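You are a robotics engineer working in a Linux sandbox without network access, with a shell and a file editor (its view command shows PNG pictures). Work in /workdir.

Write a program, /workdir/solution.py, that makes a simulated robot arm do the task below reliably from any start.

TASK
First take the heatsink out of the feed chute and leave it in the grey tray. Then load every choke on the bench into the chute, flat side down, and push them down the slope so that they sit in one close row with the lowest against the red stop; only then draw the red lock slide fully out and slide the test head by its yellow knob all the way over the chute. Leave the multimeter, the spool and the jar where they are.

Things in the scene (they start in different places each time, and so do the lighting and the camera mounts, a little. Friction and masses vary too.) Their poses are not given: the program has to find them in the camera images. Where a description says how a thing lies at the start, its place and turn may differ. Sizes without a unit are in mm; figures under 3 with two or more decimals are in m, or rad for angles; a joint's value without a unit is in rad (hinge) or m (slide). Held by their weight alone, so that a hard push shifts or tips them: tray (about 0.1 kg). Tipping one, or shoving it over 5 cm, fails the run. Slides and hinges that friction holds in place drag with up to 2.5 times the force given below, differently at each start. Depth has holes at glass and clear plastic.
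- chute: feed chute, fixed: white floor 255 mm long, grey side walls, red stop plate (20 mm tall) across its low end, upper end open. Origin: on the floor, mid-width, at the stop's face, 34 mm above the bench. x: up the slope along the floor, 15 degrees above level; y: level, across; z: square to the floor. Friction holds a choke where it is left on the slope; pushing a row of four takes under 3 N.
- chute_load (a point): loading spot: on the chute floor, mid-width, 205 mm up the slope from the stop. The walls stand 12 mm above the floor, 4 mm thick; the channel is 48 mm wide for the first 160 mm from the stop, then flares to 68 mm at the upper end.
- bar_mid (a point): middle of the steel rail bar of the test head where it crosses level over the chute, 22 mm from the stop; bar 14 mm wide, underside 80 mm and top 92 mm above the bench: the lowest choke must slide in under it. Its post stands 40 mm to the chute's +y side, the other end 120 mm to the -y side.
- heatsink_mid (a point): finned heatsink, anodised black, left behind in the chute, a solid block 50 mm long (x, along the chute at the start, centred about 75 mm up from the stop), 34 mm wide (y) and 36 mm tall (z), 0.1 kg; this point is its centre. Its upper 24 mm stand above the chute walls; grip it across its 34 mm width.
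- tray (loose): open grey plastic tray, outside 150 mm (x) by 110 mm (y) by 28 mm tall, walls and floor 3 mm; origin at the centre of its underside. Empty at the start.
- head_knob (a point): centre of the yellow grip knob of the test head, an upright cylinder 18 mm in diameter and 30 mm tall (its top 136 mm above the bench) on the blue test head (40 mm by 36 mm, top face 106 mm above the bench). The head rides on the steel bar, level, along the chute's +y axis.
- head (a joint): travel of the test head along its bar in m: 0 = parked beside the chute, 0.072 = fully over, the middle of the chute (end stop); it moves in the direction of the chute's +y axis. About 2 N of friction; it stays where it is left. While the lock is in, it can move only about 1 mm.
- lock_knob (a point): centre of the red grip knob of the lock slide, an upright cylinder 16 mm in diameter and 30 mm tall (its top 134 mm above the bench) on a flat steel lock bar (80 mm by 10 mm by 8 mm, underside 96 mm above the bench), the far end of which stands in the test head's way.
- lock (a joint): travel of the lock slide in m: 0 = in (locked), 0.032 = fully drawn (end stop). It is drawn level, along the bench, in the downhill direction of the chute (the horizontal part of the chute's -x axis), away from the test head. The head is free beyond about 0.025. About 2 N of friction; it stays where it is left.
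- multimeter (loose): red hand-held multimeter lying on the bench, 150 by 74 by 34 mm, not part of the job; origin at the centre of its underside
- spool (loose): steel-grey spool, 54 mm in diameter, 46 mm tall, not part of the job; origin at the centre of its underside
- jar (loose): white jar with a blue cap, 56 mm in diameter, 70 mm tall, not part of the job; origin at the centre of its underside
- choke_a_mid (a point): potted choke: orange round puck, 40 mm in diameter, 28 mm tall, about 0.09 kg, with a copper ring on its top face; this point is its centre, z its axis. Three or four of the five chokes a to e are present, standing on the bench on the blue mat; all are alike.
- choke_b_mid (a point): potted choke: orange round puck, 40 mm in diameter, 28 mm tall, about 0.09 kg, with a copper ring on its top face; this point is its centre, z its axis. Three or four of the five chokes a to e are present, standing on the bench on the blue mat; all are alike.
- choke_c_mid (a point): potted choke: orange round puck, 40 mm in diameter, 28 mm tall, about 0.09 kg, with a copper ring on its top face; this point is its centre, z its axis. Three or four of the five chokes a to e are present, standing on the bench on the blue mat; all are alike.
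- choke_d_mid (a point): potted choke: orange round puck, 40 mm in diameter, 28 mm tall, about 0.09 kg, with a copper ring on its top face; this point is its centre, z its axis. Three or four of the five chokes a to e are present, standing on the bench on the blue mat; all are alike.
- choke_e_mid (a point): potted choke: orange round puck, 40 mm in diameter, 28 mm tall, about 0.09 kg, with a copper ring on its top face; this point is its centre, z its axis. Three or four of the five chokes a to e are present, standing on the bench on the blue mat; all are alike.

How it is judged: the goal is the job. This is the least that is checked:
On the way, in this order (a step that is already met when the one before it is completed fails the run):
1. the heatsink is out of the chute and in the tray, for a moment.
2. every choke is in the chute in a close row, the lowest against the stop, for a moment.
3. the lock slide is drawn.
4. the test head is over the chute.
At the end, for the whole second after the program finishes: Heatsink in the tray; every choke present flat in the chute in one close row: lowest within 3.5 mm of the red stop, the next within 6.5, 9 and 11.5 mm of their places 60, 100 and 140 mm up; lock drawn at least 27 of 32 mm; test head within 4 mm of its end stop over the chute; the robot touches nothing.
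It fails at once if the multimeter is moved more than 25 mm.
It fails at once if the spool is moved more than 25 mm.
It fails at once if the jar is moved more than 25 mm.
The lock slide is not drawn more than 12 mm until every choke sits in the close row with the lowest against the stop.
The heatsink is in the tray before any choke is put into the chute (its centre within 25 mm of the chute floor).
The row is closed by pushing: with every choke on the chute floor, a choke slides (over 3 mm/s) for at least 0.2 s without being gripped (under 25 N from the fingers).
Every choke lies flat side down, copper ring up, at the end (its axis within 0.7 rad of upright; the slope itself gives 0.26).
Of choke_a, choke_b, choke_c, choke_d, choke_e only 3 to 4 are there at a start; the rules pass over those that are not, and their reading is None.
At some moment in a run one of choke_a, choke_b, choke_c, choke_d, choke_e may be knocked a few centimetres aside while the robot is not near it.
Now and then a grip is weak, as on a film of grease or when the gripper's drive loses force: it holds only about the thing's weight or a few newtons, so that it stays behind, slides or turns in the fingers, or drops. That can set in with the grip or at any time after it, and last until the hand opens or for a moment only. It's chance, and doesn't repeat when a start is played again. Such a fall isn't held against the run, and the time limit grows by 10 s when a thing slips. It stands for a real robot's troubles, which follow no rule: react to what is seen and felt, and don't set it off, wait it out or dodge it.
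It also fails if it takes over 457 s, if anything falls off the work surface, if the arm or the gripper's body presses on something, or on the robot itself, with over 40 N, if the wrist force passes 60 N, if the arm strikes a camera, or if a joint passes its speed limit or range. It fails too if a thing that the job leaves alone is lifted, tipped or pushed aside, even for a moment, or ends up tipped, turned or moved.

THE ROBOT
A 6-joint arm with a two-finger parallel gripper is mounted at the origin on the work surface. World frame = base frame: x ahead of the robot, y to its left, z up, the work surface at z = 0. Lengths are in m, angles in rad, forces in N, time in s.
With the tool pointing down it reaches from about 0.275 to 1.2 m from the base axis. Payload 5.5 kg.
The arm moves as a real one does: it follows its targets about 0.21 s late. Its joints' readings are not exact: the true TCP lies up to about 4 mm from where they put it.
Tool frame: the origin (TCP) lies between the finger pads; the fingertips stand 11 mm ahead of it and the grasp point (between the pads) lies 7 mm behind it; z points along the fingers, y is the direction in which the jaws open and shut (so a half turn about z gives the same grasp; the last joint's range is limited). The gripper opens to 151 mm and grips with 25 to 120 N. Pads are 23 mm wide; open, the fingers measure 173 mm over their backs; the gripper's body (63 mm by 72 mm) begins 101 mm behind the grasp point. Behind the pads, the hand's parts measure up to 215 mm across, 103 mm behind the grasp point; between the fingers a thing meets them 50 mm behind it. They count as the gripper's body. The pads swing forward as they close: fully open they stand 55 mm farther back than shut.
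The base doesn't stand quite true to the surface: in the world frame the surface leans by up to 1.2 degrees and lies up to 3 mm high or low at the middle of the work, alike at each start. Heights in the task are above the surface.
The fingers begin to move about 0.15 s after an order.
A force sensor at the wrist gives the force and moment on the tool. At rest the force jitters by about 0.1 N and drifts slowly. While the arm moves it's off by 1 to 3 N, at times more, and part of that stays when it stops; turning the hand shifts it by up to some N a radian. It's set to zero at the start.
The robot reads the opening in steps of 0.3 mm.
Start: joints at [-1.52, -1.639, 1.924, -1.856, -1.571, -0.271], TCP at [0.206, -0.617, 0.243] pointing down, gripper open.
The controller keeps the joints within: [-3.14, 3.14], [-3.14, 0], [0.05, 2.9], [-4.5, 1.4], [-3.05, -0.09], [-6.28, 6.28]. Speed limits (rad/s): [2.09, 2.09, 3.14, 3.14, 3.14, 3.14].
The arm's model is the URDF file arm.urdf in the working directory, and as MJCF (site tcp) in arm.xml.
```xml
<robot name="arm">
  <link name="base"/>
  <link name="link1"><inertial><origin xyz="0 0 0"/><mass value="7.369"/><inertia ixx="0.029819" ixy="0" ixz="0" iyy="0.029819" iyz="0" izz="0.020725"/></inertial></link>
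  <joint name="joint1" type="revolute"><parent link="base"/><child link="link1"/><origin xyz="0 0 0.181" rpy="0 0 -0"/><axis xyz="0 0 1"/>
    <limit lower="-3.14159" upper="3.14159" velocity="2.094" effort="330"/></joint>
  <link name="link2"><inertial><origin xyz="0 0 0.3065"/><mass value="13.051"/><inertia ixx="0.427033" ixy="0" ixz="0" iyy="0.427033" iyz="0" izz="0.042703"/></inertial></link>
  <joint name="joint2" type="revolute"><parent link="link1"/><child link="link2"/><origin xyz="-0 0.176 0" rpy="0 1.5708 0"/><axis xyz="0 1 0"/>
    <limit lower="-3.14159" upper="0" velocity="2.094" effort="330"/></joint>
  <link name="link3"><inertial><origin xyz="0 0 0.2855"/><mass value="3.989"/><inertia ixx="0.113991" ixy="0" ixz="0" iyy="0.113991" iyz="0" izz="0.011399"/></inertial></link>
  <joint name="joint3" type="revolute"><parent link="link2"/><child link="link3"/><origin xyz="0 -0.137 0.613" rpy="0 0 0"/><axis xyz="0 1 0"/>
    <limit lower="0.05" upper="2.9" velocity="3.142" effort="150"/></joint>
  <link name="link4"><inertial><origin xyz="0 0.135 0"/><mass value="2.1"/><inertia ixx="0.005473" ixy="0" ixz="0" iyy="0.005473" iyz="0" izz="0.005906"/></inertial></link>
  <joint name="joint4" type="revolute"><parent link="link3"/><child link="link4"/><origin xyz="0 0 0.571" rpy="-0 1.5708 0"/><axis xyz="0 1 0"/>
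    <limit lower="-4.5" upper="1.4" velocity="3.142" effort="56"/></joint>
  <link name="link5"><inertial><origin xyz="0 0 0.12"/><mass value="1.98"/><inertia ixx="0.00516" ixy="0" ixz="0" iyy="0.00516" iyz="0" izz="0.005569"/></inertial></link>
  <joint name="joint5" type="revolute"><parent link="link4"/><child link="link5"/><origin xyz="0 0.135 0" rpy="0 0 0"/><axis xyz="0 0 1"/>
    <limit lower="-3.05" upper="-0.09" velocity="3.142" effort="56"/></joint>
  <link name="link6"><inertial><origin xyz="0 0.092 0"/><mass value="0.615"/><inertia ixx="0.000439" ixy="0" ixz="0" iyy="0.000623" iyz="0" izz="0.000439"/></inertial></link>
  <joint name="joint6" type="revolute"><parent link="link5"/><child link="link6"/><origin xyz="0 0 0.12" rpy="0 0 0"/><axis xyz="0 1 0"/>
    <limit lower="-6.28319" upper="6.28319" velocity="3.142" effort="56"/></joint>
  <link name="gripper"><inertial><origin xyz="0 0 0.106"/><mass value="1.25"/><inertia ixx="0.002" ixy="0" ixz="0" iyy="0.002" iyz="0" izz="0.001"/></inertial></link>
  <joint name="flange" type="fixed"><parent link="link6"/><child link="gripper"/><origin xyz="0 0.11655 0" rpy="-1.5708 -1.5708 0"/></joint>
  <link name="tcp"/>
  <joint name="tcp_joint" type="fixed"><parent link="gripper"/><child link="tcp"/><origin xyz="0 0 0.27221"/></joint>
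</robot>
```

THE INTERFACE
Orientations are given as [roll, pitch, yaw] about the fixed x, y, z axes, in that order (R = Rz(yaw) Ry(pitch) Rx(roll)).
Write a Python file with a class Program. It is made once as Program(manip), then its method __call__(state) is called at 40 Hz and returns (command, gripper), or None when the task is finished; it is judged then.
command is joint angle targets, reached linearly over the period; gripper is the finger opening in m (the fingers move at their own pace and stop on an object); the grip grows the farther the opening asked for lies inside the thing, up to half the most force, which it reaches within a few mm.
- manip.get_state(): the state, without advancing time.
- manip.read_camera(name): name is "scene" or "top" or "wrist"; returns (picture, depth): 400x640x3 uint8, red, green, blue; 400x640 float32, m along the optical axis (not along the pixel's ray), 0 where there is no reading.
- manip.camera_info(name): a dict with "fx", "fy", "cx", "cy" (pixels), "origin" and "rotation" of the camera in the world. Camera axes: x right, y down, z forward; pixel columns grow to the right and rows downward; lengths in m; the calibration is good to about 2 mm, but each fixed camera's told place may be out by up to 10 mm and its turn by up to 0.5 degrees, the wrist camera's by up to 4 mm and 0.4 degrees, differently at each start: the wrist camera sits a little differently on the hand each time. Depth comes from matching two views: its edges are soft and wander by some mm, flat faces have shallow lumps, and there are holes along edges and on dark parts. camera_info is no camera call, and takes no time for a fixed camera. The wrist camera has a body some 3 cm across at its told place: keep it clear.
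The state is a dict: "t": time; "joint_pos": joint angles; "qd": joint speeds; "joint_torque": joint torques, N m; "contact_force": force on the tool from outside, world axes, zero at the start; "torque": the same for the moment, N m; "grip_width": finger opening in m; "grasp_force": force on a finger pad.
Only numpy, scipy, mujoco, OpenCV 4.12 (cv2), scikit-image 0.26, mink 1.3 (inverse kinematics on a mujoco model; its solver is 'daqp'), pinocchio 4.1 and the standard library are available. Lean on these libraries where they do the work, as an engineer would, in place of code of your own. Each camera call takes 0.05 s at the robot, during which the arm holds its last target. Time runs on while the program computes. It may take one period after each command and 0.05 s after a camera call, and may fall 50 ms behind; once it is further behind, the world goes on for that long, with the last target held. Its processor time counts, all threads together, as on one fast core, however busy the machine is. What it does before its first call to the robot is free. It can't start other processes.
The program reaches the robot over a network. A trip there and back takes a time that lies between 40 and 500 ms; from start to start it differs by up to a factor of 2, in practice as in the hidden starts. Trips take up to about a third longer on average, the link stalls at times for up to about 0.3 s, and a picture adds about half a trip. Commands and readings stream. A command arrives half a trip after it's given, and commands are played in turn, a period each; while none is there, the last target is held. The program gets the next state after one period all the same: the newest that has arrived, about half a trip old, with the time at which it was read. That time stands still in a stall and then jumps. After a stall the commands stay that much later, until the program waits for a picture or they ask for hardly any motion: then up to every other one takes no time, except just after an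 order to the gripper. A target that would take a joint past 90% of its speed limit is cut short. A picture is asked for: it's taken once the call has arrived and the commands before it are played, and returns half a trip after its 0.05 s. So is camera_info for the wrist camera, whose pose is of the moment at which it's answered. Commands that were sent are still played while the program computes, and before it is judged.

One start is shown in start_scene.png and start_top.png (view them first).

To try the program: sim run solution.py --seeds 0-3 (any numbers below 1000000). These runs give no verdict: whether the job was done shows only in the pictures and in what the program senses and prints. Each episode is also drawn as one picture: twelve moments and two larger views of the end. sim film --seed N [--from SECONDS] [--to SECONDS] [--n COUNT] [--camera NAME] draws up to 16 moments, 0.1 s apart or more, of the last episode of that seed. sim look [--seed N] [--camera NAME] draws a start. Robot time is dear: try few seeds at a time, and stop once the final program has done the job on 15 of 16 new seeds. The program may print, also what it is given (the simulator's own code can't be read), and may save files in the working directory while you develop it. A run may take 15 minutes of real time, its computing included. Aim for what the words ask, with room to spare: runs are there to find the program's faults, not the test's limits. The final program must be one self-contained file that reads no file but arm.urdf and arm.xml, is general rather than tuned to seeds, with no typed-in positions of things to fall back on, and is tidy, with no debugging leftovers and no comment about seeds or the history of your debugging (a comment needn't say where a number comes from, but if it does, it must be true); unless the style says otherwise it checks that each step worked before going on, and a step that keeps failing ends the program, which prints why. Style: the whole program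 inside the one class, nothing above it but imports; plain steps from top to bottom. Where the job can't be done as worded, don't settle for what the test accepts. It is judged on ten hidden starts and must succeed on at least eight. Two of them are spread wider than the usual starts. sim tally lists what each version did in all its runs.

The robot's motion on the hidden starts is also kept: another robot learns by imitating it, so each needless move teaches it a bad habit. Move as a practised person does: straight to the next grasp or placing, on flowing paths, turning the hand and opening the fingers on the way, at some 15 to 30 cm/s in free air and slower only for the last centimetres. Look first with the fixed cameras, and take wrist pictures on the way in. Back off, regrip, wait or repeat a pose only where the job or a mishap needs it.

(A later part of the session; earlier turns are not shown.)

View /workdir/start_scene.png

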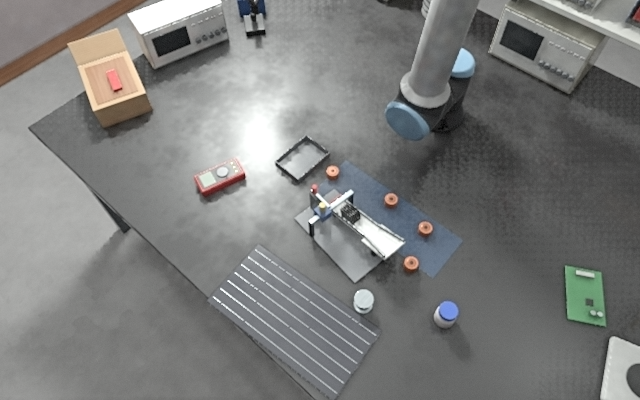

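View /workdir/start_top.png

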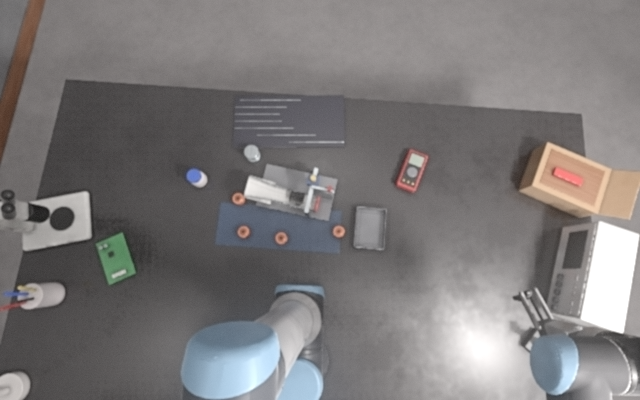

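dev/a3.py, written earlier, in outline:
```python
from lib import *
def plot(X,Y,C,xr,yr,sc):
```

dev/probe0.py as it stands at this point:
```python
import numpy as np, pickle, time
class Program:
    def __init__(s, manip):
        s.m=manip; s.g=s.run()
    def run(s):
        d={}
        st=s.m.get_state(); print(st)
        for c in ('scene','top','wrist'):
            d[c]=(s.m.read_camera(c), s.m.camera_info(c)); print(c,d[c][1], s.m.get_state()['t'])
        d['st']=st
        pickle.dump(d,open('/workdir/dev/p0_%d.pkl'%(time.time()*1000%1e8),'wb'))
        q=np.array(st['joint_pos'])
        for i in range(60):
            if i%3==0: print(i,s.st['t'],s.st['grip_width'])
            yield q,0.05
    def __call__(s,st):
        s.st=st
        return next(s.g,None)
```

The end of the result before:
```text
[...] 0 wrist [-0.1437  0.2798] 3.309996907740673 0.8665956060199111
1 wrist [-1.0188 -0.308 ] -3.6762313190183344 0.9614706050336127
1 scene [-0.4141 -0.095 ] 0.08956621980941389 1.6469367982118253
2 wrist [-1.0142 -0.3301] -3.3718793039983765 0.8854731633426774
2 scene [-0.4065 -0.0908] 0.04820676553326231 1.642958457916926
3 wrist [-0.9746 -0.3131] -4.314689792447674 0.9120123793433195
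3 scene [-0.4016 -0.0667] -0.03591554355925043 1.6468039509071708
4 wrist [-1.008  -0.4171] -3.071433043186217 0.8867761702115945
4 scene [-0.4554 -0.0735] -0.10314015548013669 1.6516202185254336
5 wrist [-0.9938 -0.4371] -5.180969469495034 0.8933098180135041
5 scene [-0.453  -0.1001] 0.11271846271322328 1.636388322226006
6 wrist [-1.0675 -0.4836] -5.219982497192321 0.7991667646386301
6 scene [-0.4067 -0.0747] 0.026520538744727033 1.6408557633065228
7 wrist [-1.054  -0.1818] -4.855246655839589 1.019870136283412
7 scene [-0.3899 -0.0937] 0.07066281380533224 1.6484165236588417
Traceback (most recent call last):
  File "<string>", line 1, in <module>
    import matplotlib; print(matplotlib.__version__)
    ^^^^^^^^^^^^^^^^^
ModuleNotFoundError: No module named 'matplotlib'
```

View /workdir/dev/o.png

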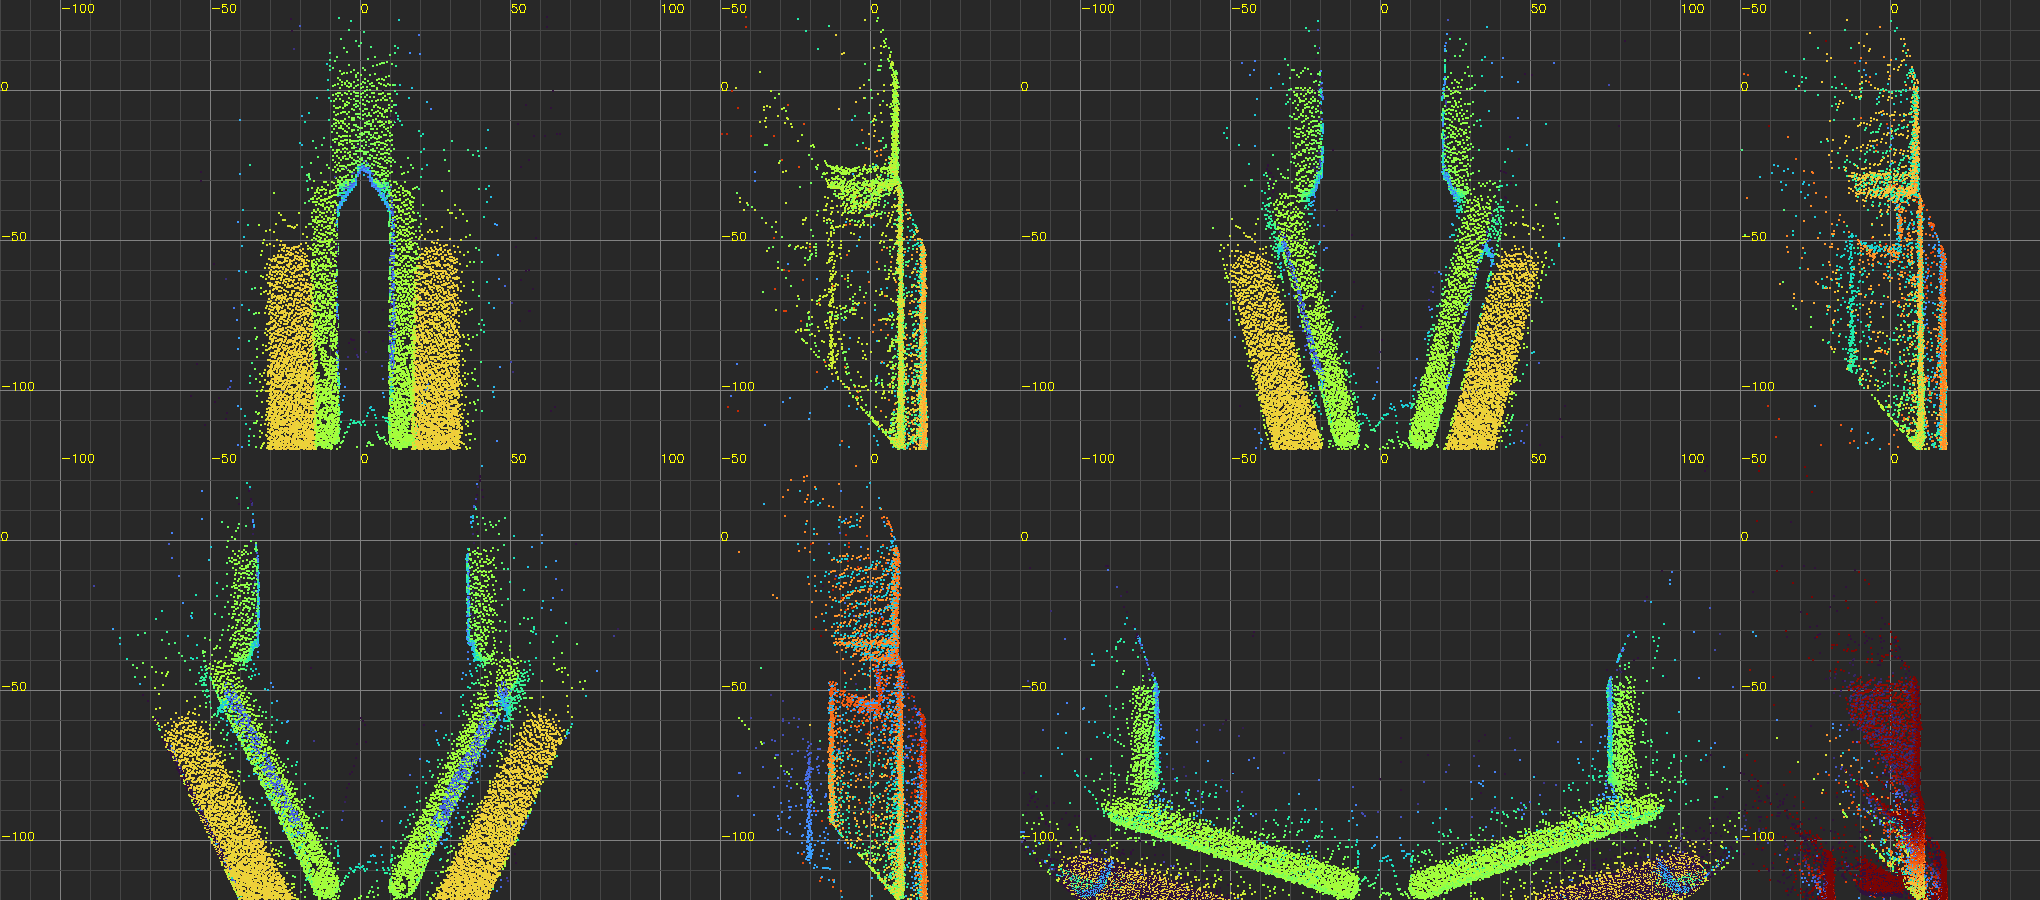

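```bash
cd /workdir/dev; cat > a4.py <<'E'
from a3 import *
Ps=[];Cs=[]
for i in (1,4,5,7):
    d=S[i];p,R=fk(d['st']['joint_pos']);(im,dep),ci=d['wrist']
    P=cloud(dep,ci); T=(P-p)@R
    g=np.hypot(cv2.Sobel(dep,5,1,0)/8,cv2.Sobel(dep,5,0,1)/8)
    ok=(dep>0)&~((T[...,2]<0.03)&(abs(T[...,0])<.06)&(abs(T[...,1])<.08))&(g<.004)
    P=P[ok];C=im[ok][:,::-1]
    A=np.c_[P[:,0]-.55,P[:,1],np.ones(len(P))]; k=(abs(P[:,2])<.02)&(abs(P[:,0]-.5)<.3)&(abs(P[:,1])<.5)
    for t in (.01,.005,.004,.003): 
        co=np.linalg.lstsq(A[k],P[k,2],rcond=None)[0]; k&=abs(A@co-P[:,2])<t
    n=np.r_[-co[:2],1];n/=np.linalg.norm(n); yaw=1.205
    x=np.r_[np.cos(yaw),np.sin(yaw),0];x-=n*(x@n);x/=np.linalg.norm(x)
    o=np.array([.540,-.1795,0]);o[2]=co@[o[0]-.55,o[1],1]
    Ps.append((P-o)@np.c_[x,np.cross(n,x),n]*1000);Cs.append(C)
rows=[]
for P,C in zip(Ps[:2],Cs):
    o=np.argsort(P[:,2]);P=P[o];C=C[o]
    rows.append(np.hstack([plot(P[:,0],P[:,1],cm(P[:,2],0,140),(-80,270),(-140,60),3),plot(P[:,0],P[:,1],C,(-80,270),(-140,60),3)]))
P=np.vstack(Ps);k=(P[:,1]>-140)&(P[:,1]<60)&(P[:,0]>-80)&(P[:,0]<270);P=P[k]
rows.append(np.hstack([plot(P[:,0],P[:,2],cm(P[:,1],-130,60),(-80,270),(-10,150),3),plot(P[:,1],P[:,2],cm(P[:,0],-80,270),(-200,150),(-10,150),3)]))
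cv2.imwrite('o.png',np.vstack(rows))
for i,(st,r) in enumerate(L[100:160:3]): print(round(st['t'],3),(fk(r[0])[0]-fk(st['joint_pos'])[0])*1000,st['contact_force'])
E
python a4.py
```

View /workdir/dev/o.png

```text
4.325 [ 77.1813 106.1294   1.5426] [-4.238  -2.5762  0.1321]
4.408 [70.8067 97.4051  1.4072] [-4.4405 -1.8553  0.0839]
4.483 [65.2394 89.7623  1.2924] [-3.6718 -2.4696 -0.6802]
4.55 [60.3067 82.998   1.2317] [-2.7106 -2.3511 -0.9461]
4.633 [52.5781 72.3928  1.0371] [-2.8367 -3.1802 -0.4029]
4.708 [45.492  62.6546  0.8908] [-3.6253 -4.3202  0.3264]
4.783 [37.8888 52.2152  0.7308] [-3.6787 -4.2045 -0.2943]
4.858 [30.0734 41.4802  0.5681] [-2.7497 -4.4765 -0.2535]
4.925 [23.739  32.813   0.4333] [-2.8442 -3.6904  0.3344]
5.008 [16.8332 23.2804  0.3143] [-2.3833 -4.4426 -0.0666]
5.075 [12.1235 16.7935  0.1563] [-2.9666 -4.6839 -0.7771]
5.158 [ 7.3868 10.2328  0.1384] [-3.6888 -4.6504 -0.977 ]
5.233 [4.2281 5.8848 0.0695] [-2.5237 -4.568  -0.1495]
5.308 [2.2081 3.0654 0.0379] [-2.4548 -4.5715 -0.5984]
5.375 [1.1913 1.6414 0.0274] [-2.9864 -4.2746  0.0383]
5.458 [0.5508 0.7254 0.0392] [-3.1653 -4.8597  0.0349]
5.533 [0.2532 0.336  0.0071] [-2.9499 -4.8803 -0.0947]
7.083 [ 0.1388  0.2889 -0.5677] [-2.984  -4.805  -0.2252]
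7.142 [ 0.8566  1.7152 -3.4376] [-3.0256 -4.8001 -0.0866]
7.233 [ 2.0771  4.1593 -8.3238] [-3.0389 -4.7583 -0.1056]
```

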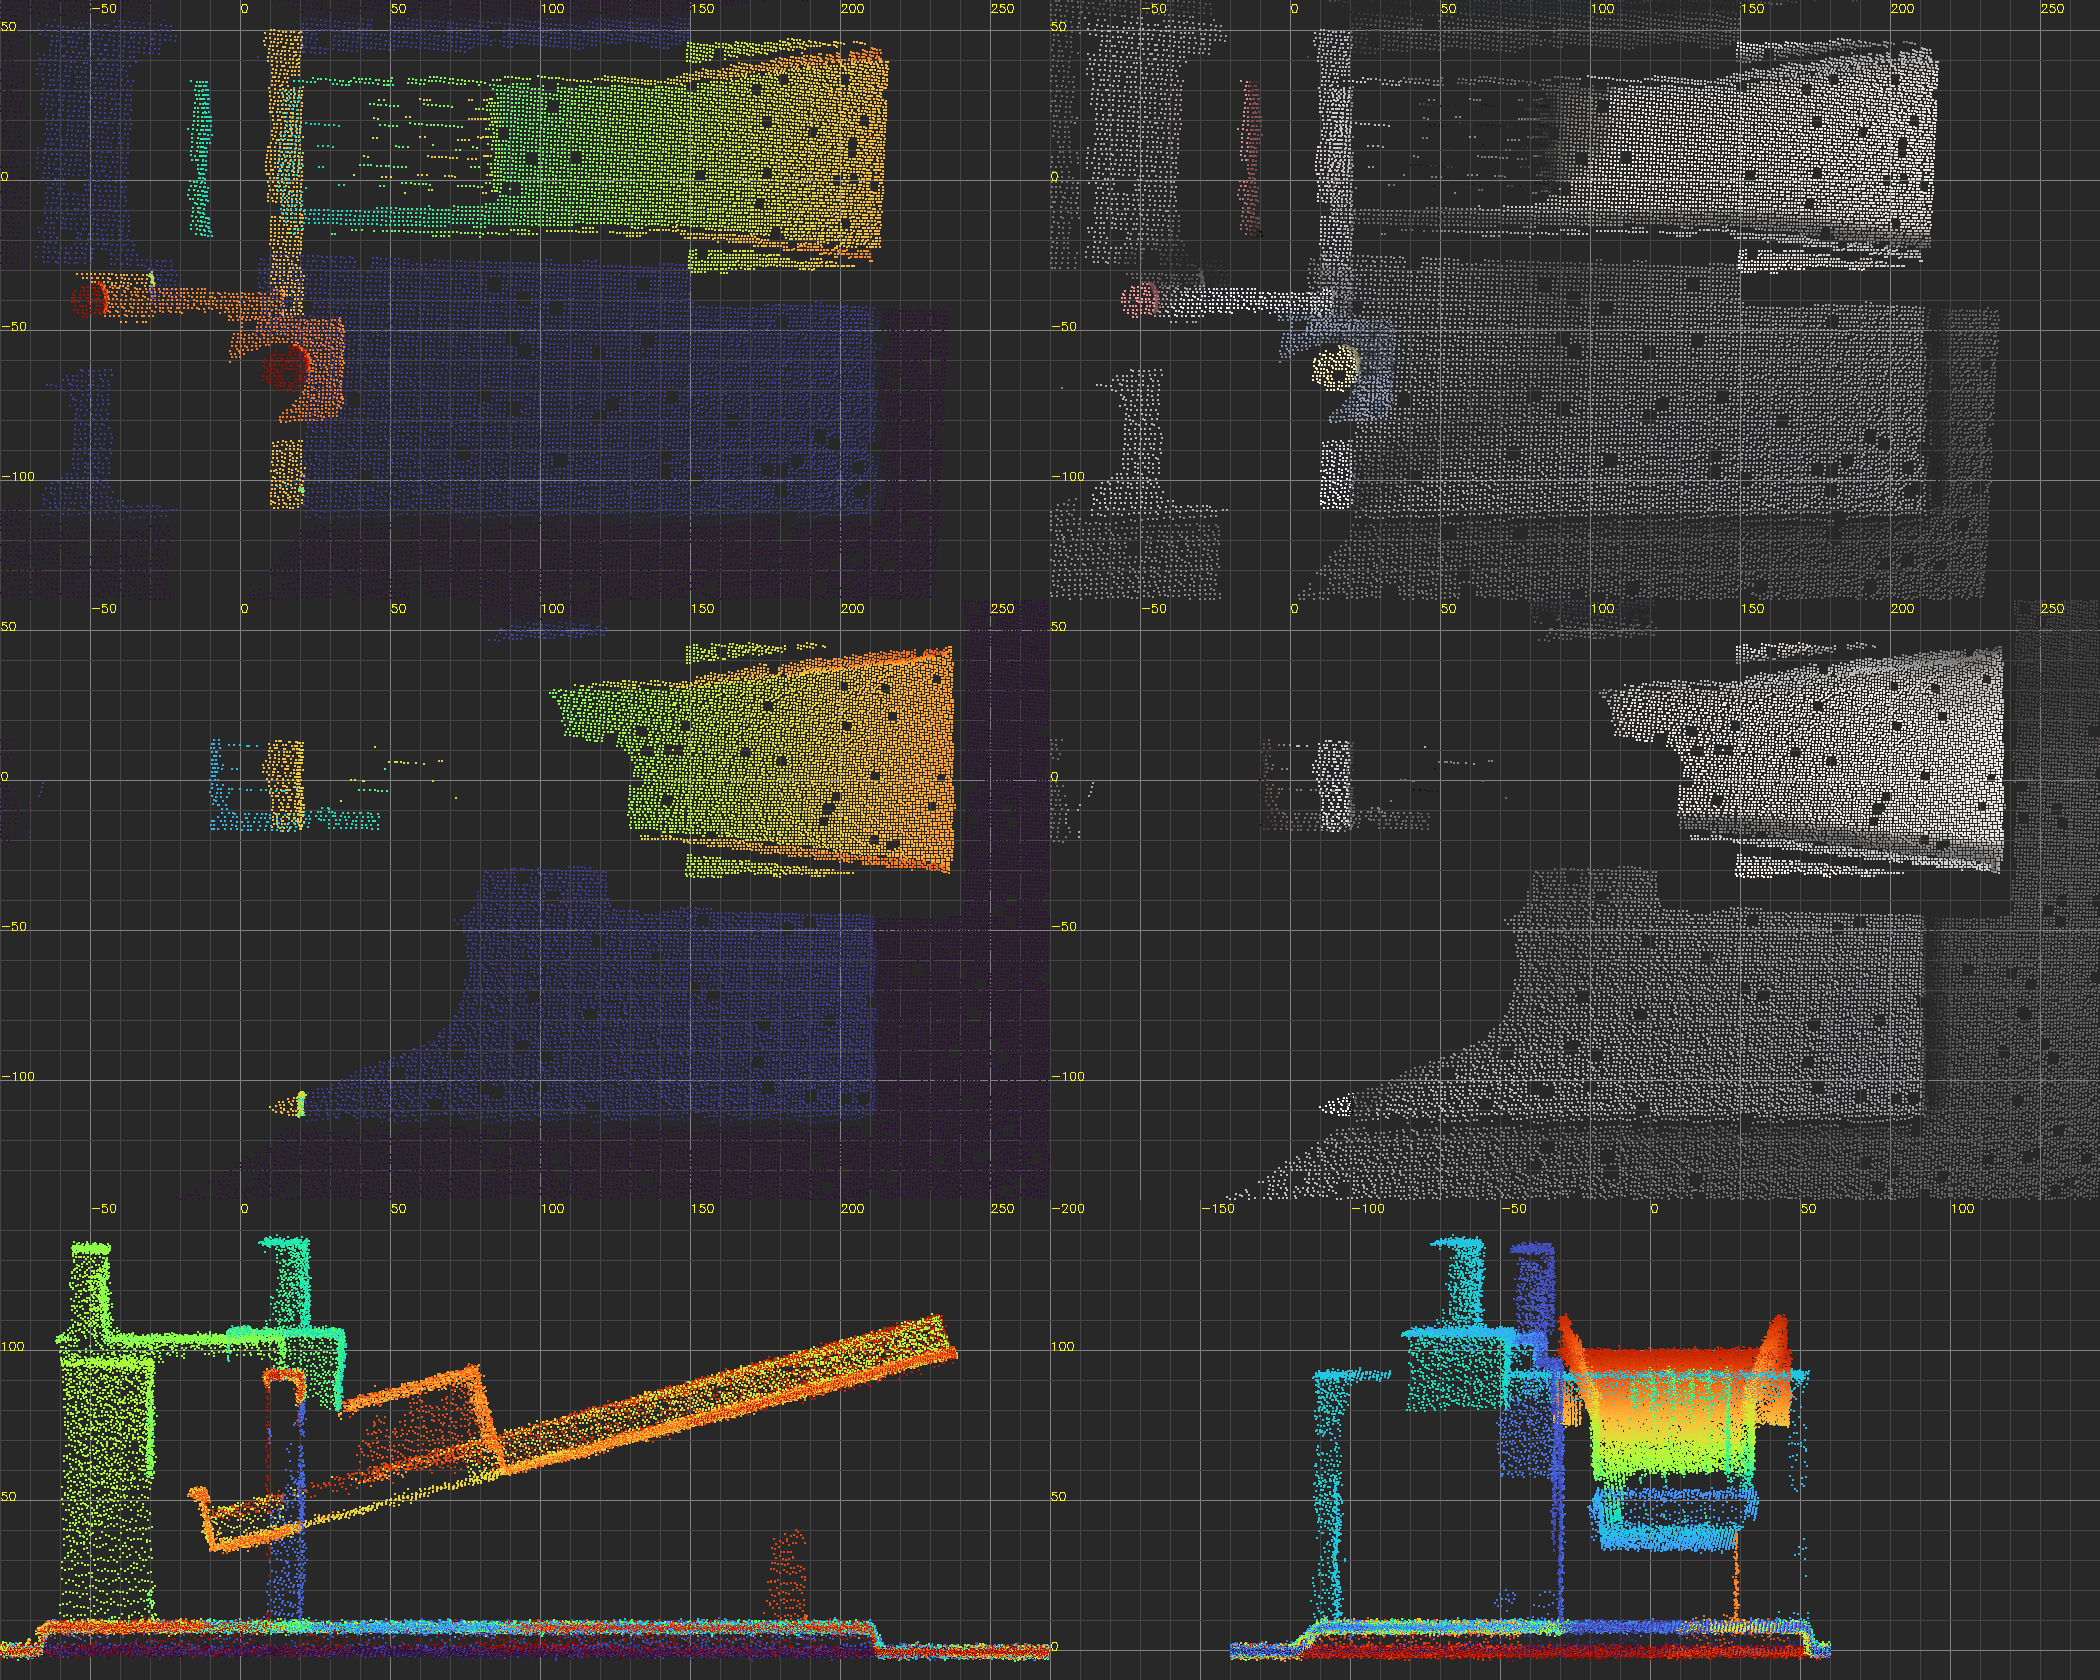

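```bash
cd /workdir; mkdir -p dev/starts; cat > dev/probe0.py <<'E'
import numpy as np, pickle, time
class Program:
    def __init__(s, manip): s.m=manip
    def __call__(s,st):
        d={c:(s.m.read_camera(c), s.m.camera_info(c)) for c in ('scene','top','wrist')}
        d['st']=s.m.get_state(); print(d['st']['t'])
        pickle.dump(d,open('/workdir/dev/starts/%d.pkl'%(time.time()*1000),'wb'))
E
sim run dev/probe0.py --seeds 1-12 | grep -v peaks | tr '\n' ' '; cp dev/p0_*.pkl dev/starts/0.pkl; cd dev; cat > a5.py <<'E'
from a3 import *
import glob
ims=[]
for f in sorted(glob.glob('starts/*')):
    d=pickle.load(open(f,'rb'))
    ims.append(d['top'][0][0][70:330,130:500,::-1])
    p,R=fk(d['st']['joint_pos']);(im,dep),ci=d['wrist']
    P=((cloud(dep,ci)-p)@R)[dep>0]*1000; P=P[(P[:,2]<-30)&(abs(P[:,0])<50)]
    x,y,z=P.T; o=[]
    for s in (-1,1):
        plate=(s*y>45)&(s*y<75)&(x>13)&(z<-105); x0=np.median(x[plate]); plate&=abs(x-x0)<2
        inner=(s*y>70)&(s*y<82)&(z>-78)&(z<-55)&(x<x0-12)&(x>x0-28)
        side=(s*y>77)&(s*y<85)&(z>-78)&(z<-55)&(x>x0-12)
        o+=[x0,np.median(z[plate]),np.median(y[inner]),np.median(x[side])]
    print(np.round(o,1),np.round(R.T@(ci['origin']-p)*1000,1))
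cv2.imwrite('o.png',np.vstack([np.hstack(ims[i:i+4]) for i in (1,5,9)]))
cv2.imwrite('o2.png',np.hstack([plot(P[:,1],P[:,2],cm(P[:,0],-20,45),(-120,120),(-180,-30),5),plot(P[:,0],P[:,2],cm(P[:,1],-80,80),(-50,50),(-180,-30),5)]))
E
python a5.py
```

View /workdir/dev/o.png

View /workdir/dev/o2.png

```text
seed 1: ran (4.06 s)   printed:     2.525 seed 2: ran (3.91 s)   printed:     2.3917 seed 3: ran (3.53 s)   printed:     2.0333 seed 4: ran (4.11 s)   printed:     2.575 seed 5: ran (3.74 s)   printed:     2.2417 seed 6: ran (3.98 s)   printed:     2.45 seed 7: ran (3.13 s)   printed:     1.675 seed 8: ran (3.94 s)   printed:     2.4417 seed 9: ran (3.57 s)   printed:     2.075 seed 10: ran (3.18 s)   printed:     1.725 seed 11: ran (4.07 s)   printed:     2.5333 seed 12: ran (3.15 s)   printed:     1.7 12 run [  17.4 -126.8  -74.5    8.6   17.6 -126.9   76.6    8.8] [  92.2   -2.2 -212.1]
[  19.9 -127.3  -75.7   11.    19.9 -127.    75.5   10.9] [  92.2   -2.2 -212.1]
[  16.8 -125.   -75.     8.    16.5 -125.6   75.9    7.6] [  92.2   -2.2 -212.1]
[  18.1 -127.5  -78.3    8.5   18.3 -125.1   72.5    9.7] [  92.2   -2.2 -212. ]
[  19.7 -122.6  -75.9   10.8   20.2 -122.2   75.4   11.1] [  92.2   -2.2 -212.1]
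[  22.5 -123.7  -74.4   14.    22.2 -124.2   75.9   13.4] [  92.2   -2.2 -212.1]
[  19.2 -127.   -76.8    9.9   19.6 -125.9   74.7   10.8] [  92.2   -2.2 -212. ]
[  19.6 -128.3  -74.5   10.7   19.8 -128.6   76.6   11. ] [  92.2   -2.2 -212. ]
[  18.8 -126.9  -76.9    9.7   18.5 -126.1   74.2    9.6] [  92.2   -2.2 -212. ]
[  17.2 -125.   -77.9    8.    17.4 -122.7   72.6    8.7] [  92.2   -2.2 -212.1]
[  19.5 -126.3  -74.    11.1   19.6 -127.2   77.    10.8] [  92.2   -2.2 -212.1]
[  21.2 -128.3  -76.    12.3   20.9 -127.5   74.8   12.1] [  92.2   -2.2 -212. ]
[  16.6 -124.1  -74.2    7.8   16.6 -125.2   76.3    7.6] [  92.2   -2.2 -212. ]
```

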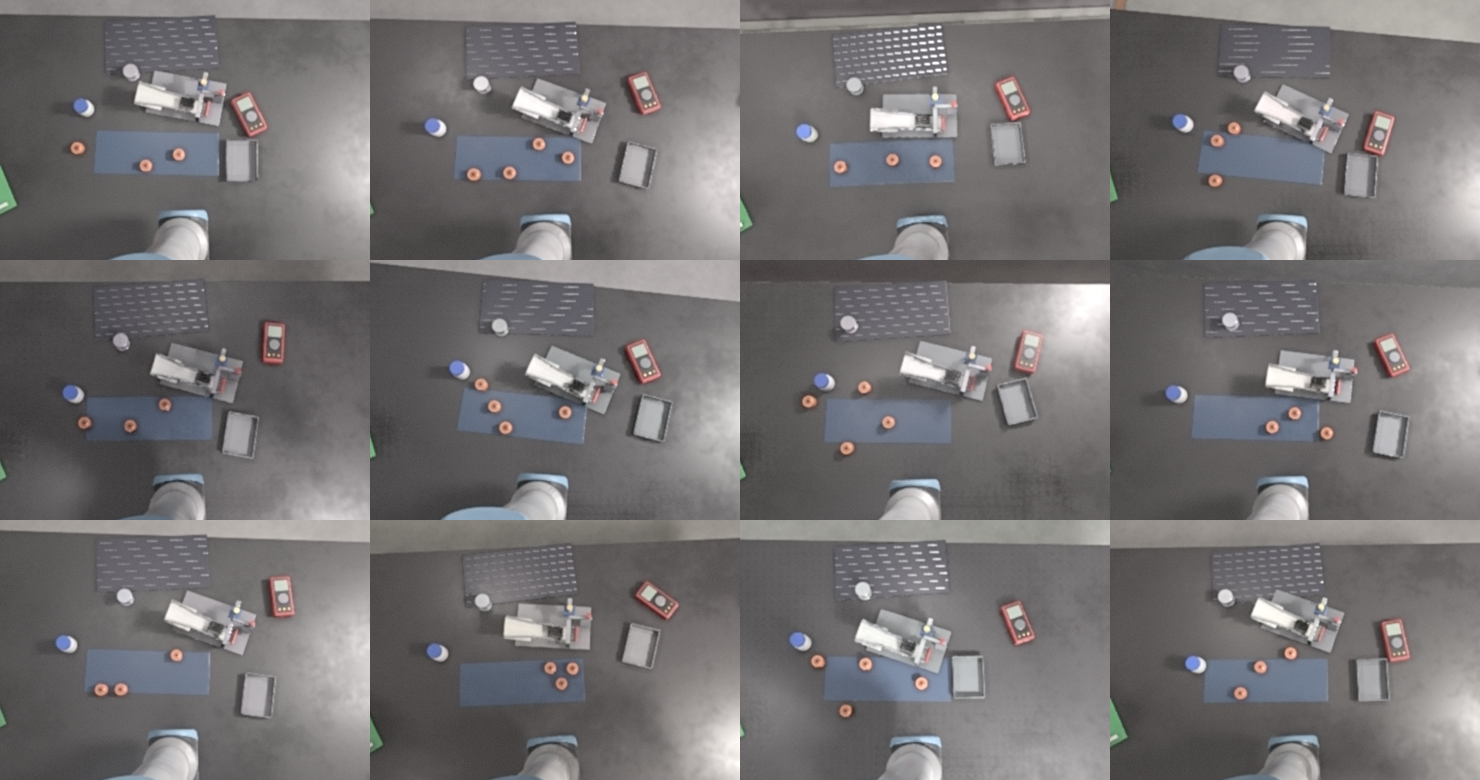

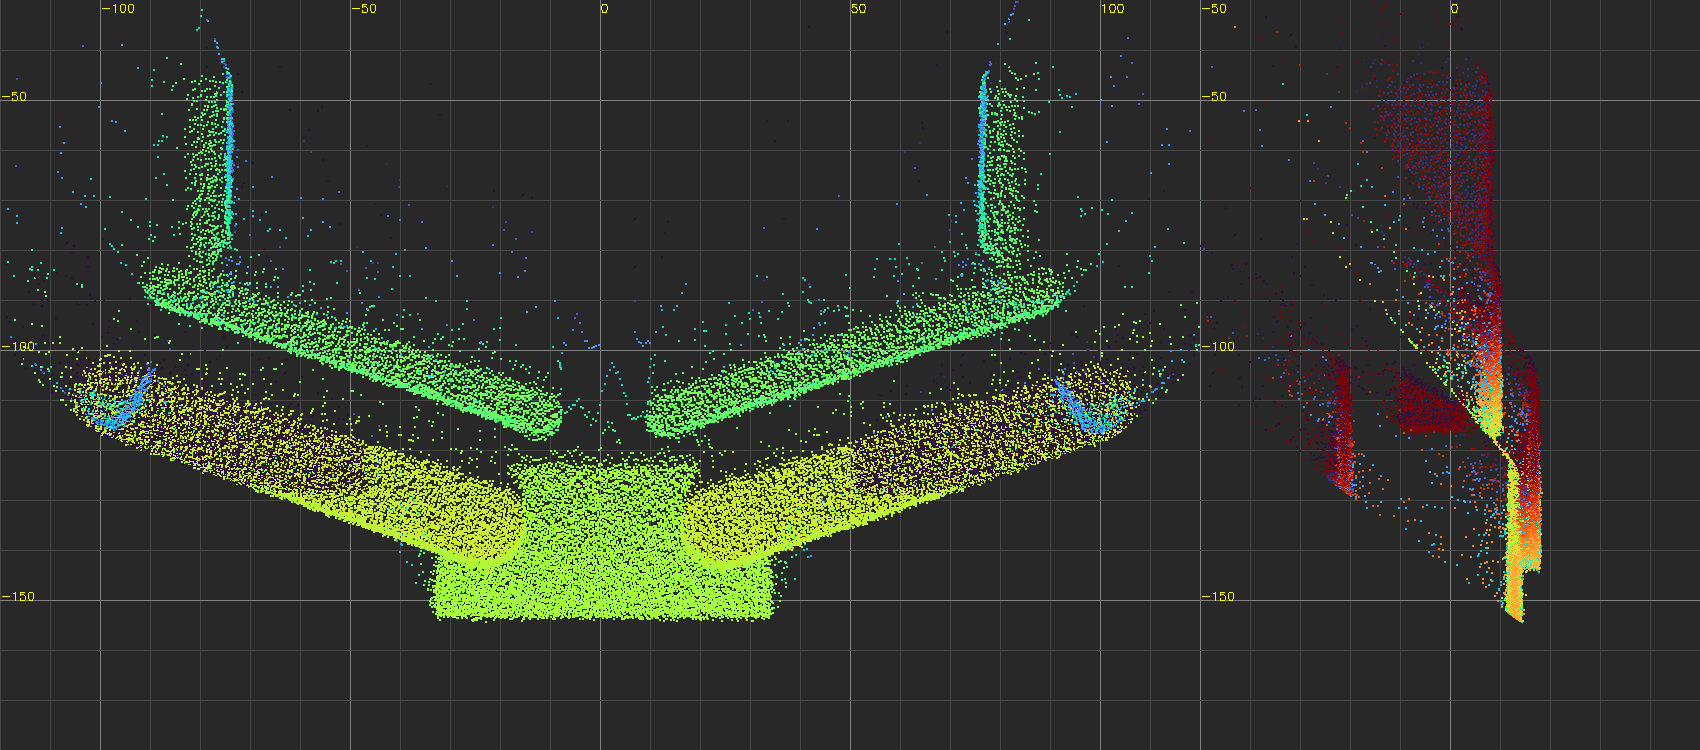

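```bash
cd /workdir/dev; cat > a6.py <<'E'
from a3 import *
import glob
ims=[]
for f in sorted(glob.glob('starts/*'))[:12]:
    d=pickle.load(open(f,'rb'))
    for c in ('top','scene'):
        im=d[c][0][0]; h=cv2.cvtColor(im,cv2.COLOR_RGB2HSV)
        m=(h[...,0]>=5)&(h[...,0]<=18)&(h[...,1]>75)&(h[...,2]>70)
        n,l,st,ce=cv2.connectedComponentsWithStats(m.astype(np.uint8))
        if c=='top': print([(int(st[i,4]),*np.median(h[l==i],0).astype(int).tolist()) for i in range(1,n) if st[i,4]>25])
        o=im[...,::-1].copy(); o[m]=(0,255,0); ims.append(o)
cv2.imwrite('o.png',np.vstack([np.hstack(ims[i:i+3]) for i in (0,3,6)]))
im=S[6]['wrist'][0][0]; h=cv2.cvtColor(im,cv2.COLOR_RGB2HSV); print(h[202,286:336:2].T)
h=cv2.cvtColor(S[7]['wrist'][0][0],cv2.COLOR_RGB2HSV); print(h[64,475],h[36,395],h[150,500],h[175,520])
E
python a6.py
```

View /workdir/dev/o.png

```text
[(1159, 12, 95, 106), (41, 11, 77, 243), (541, 11, 80, 246), (1209, 13, 79, 232), (58, 11, 77, 242), (98, 8, 85, 207), (65, 8, 90, 219), (59, 8, 91, 214)]
[(969, 14, 88, 93), (212, 7, 80, 230), (28, 14, 77, 192), (187, 8, 89, 173), (54, 8, 90, 219), (62, 8, 93, 210)]
[(1016, 13, 93, 100), (1654, 12, 79, 253), (893, 13, 77, 215), (54, 8, 94, 210), (55, 8, 93, 210), (64, 8, 95, 203), (101, 8, 87, 200)]
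[(400, 12, 83, 142), (4176, 12, 83, 228), (60, 8, 90, 214), (53, 8, 91, 232), (66, 8, 90, 221)]
[(6179, 10, 93, 125), (979, 13, 91, 88), (786, 11, 78, 252), (182, 13, 77, 195), (127, 11, 77, 247), (138, 8, 85, 201), (77, 7, 92, 205), (140, 11, 92, 112), (161, 8, 91, 186), (214, 10, 88, 109)]
[(443, 14, 86, 101), (1903, 11, 86, 194), (1114, 14, 79, 189), (71, 14, 77, 190), (268, 14, 87, 102), (61, 7, 96, 159), (133, 7, 87, 148), (72, 7, 91, 156)]
[(994, 15, 90, 89), (82, 9, 87, 205), (212, 15, 76, 202), (65, 9, 93, 210), (58, 9, 92, 201), (64, 9, 95, 195)]
[(514, 13, 81, 116), (1425, 12, 80, 239), (88, 9, 86, 215), (194, 9, 87, 170), (53, 8, 89, 213), (142, 9, 86, 194)]
[(244, 11, 89, 86), (277, 11, 86, 112), (1063, 13, 95, 94), (982, 13, 77, 220), (58, 8, 94, 208), (59, 8, 94, 215), (129, 8, 85, 198)]
[(763, 11, 96, 147), (1312, 11, 100, 103), (983, 12, 91, 96), (72, 6, 85, 211), (45, 13, 76, 200), (52, 8, 88, 224), (115, 8, 87, 198), (94, 8, 86, 204)]
[(471, 13, 91, 103), (2046, 12, 89, 218), (1217, 14, 80, 196), (316, 14, 78, 172), (63, 8, 93, 192), (71, 8, 93, 197), (65, 8, 95, 184)]
[(365, 13, 84, 126), (1982, 11, 89, 225), (232, 13, 85, 103), (164, 9, 90, 186), (61, 8, 92, 230), (49, 9, 91, 239), (156, 9, 88, 170)]
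[[110 123   5   9  10   9   9   8   8   8   7   6   6   7   7   7   8   8   8   9   9   9   9   4 126]
 [ 63  31  58  94 116 113 125 111 102  96  86  74  50  55  83  87  95 102 107 114 110 109  84  53  27]
 [102  90 131 209 215 217 176 184 192 181 145  97  96  97 105 164 204 210 208 205 224 225 219 135  96]]
[  0 125 239] [  0  93 238] [  0 108 248] [  0  75 255]
```

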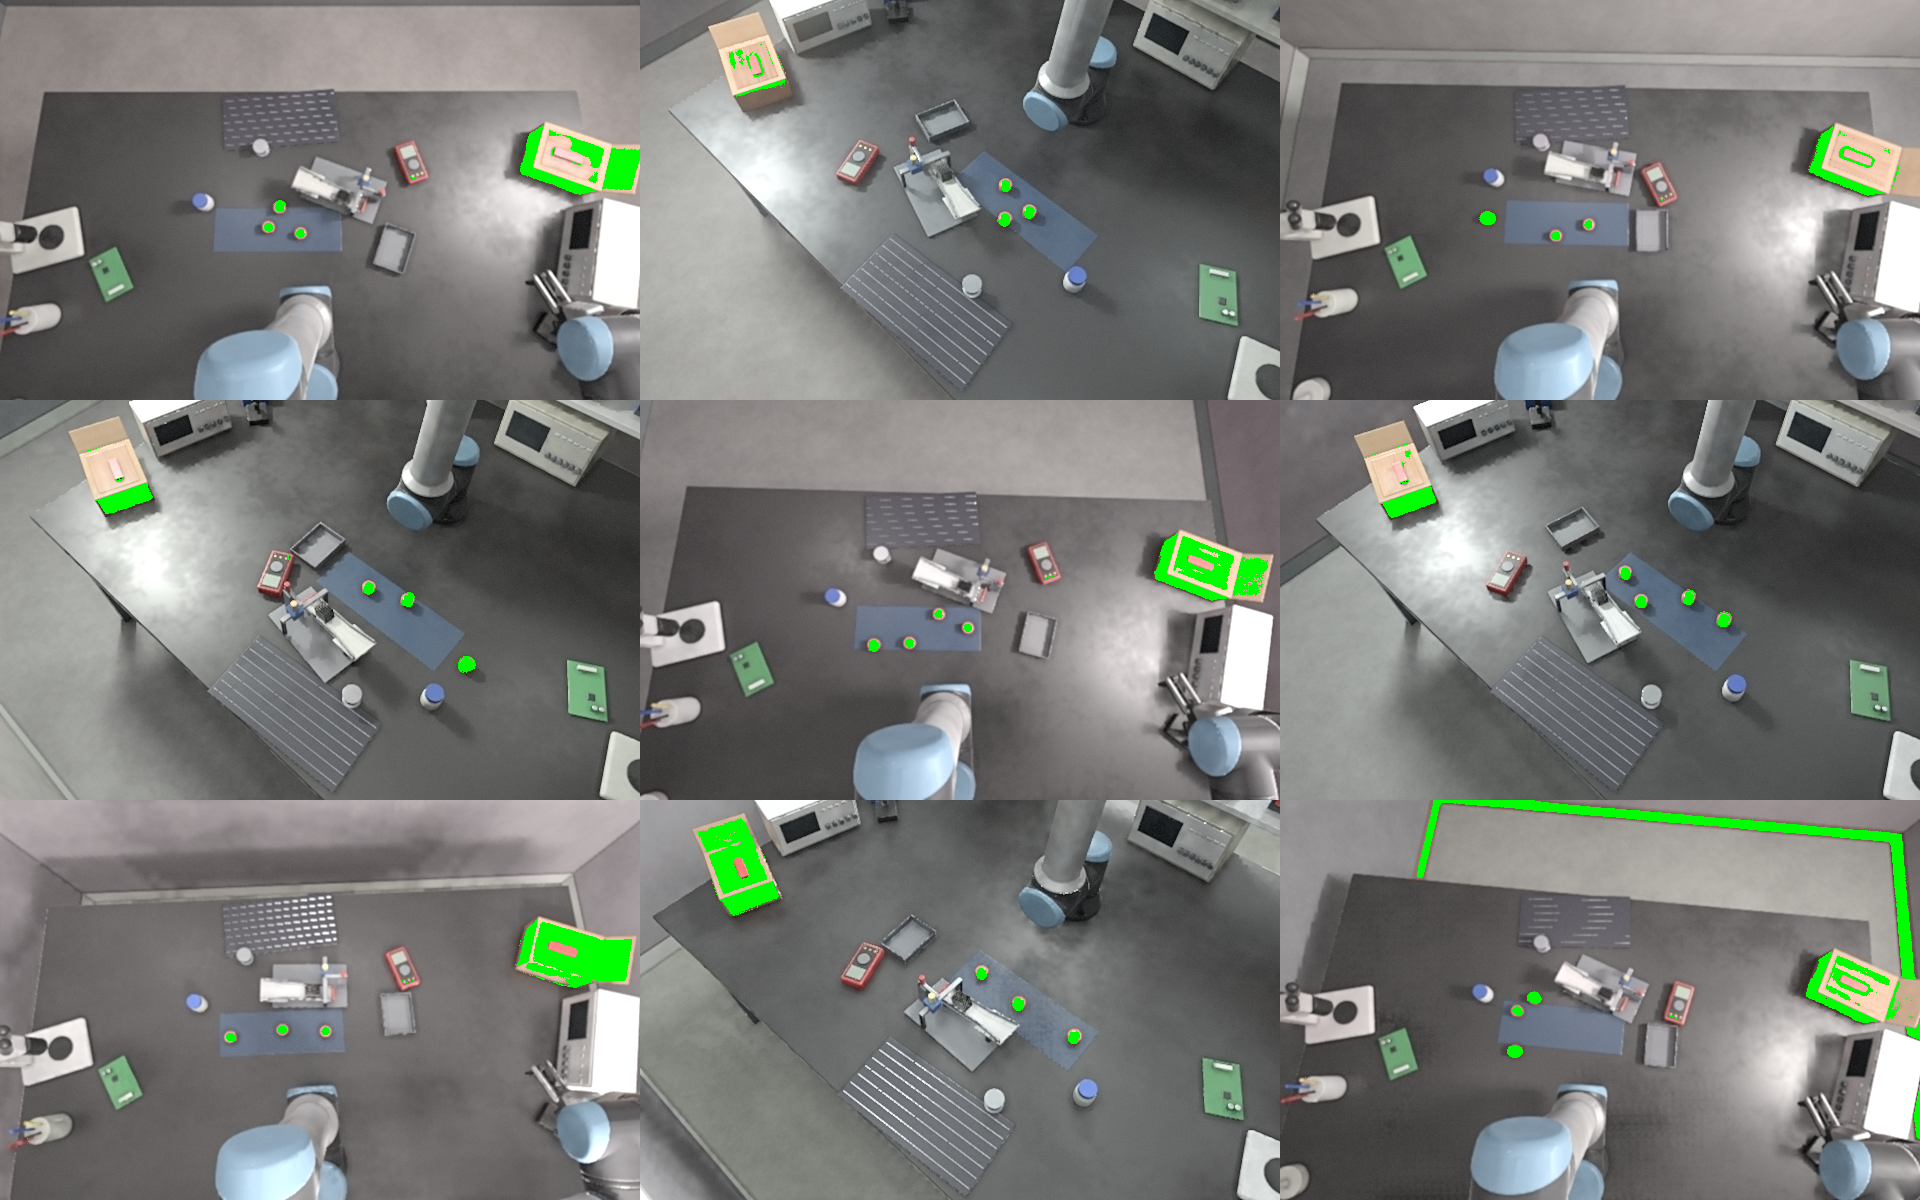

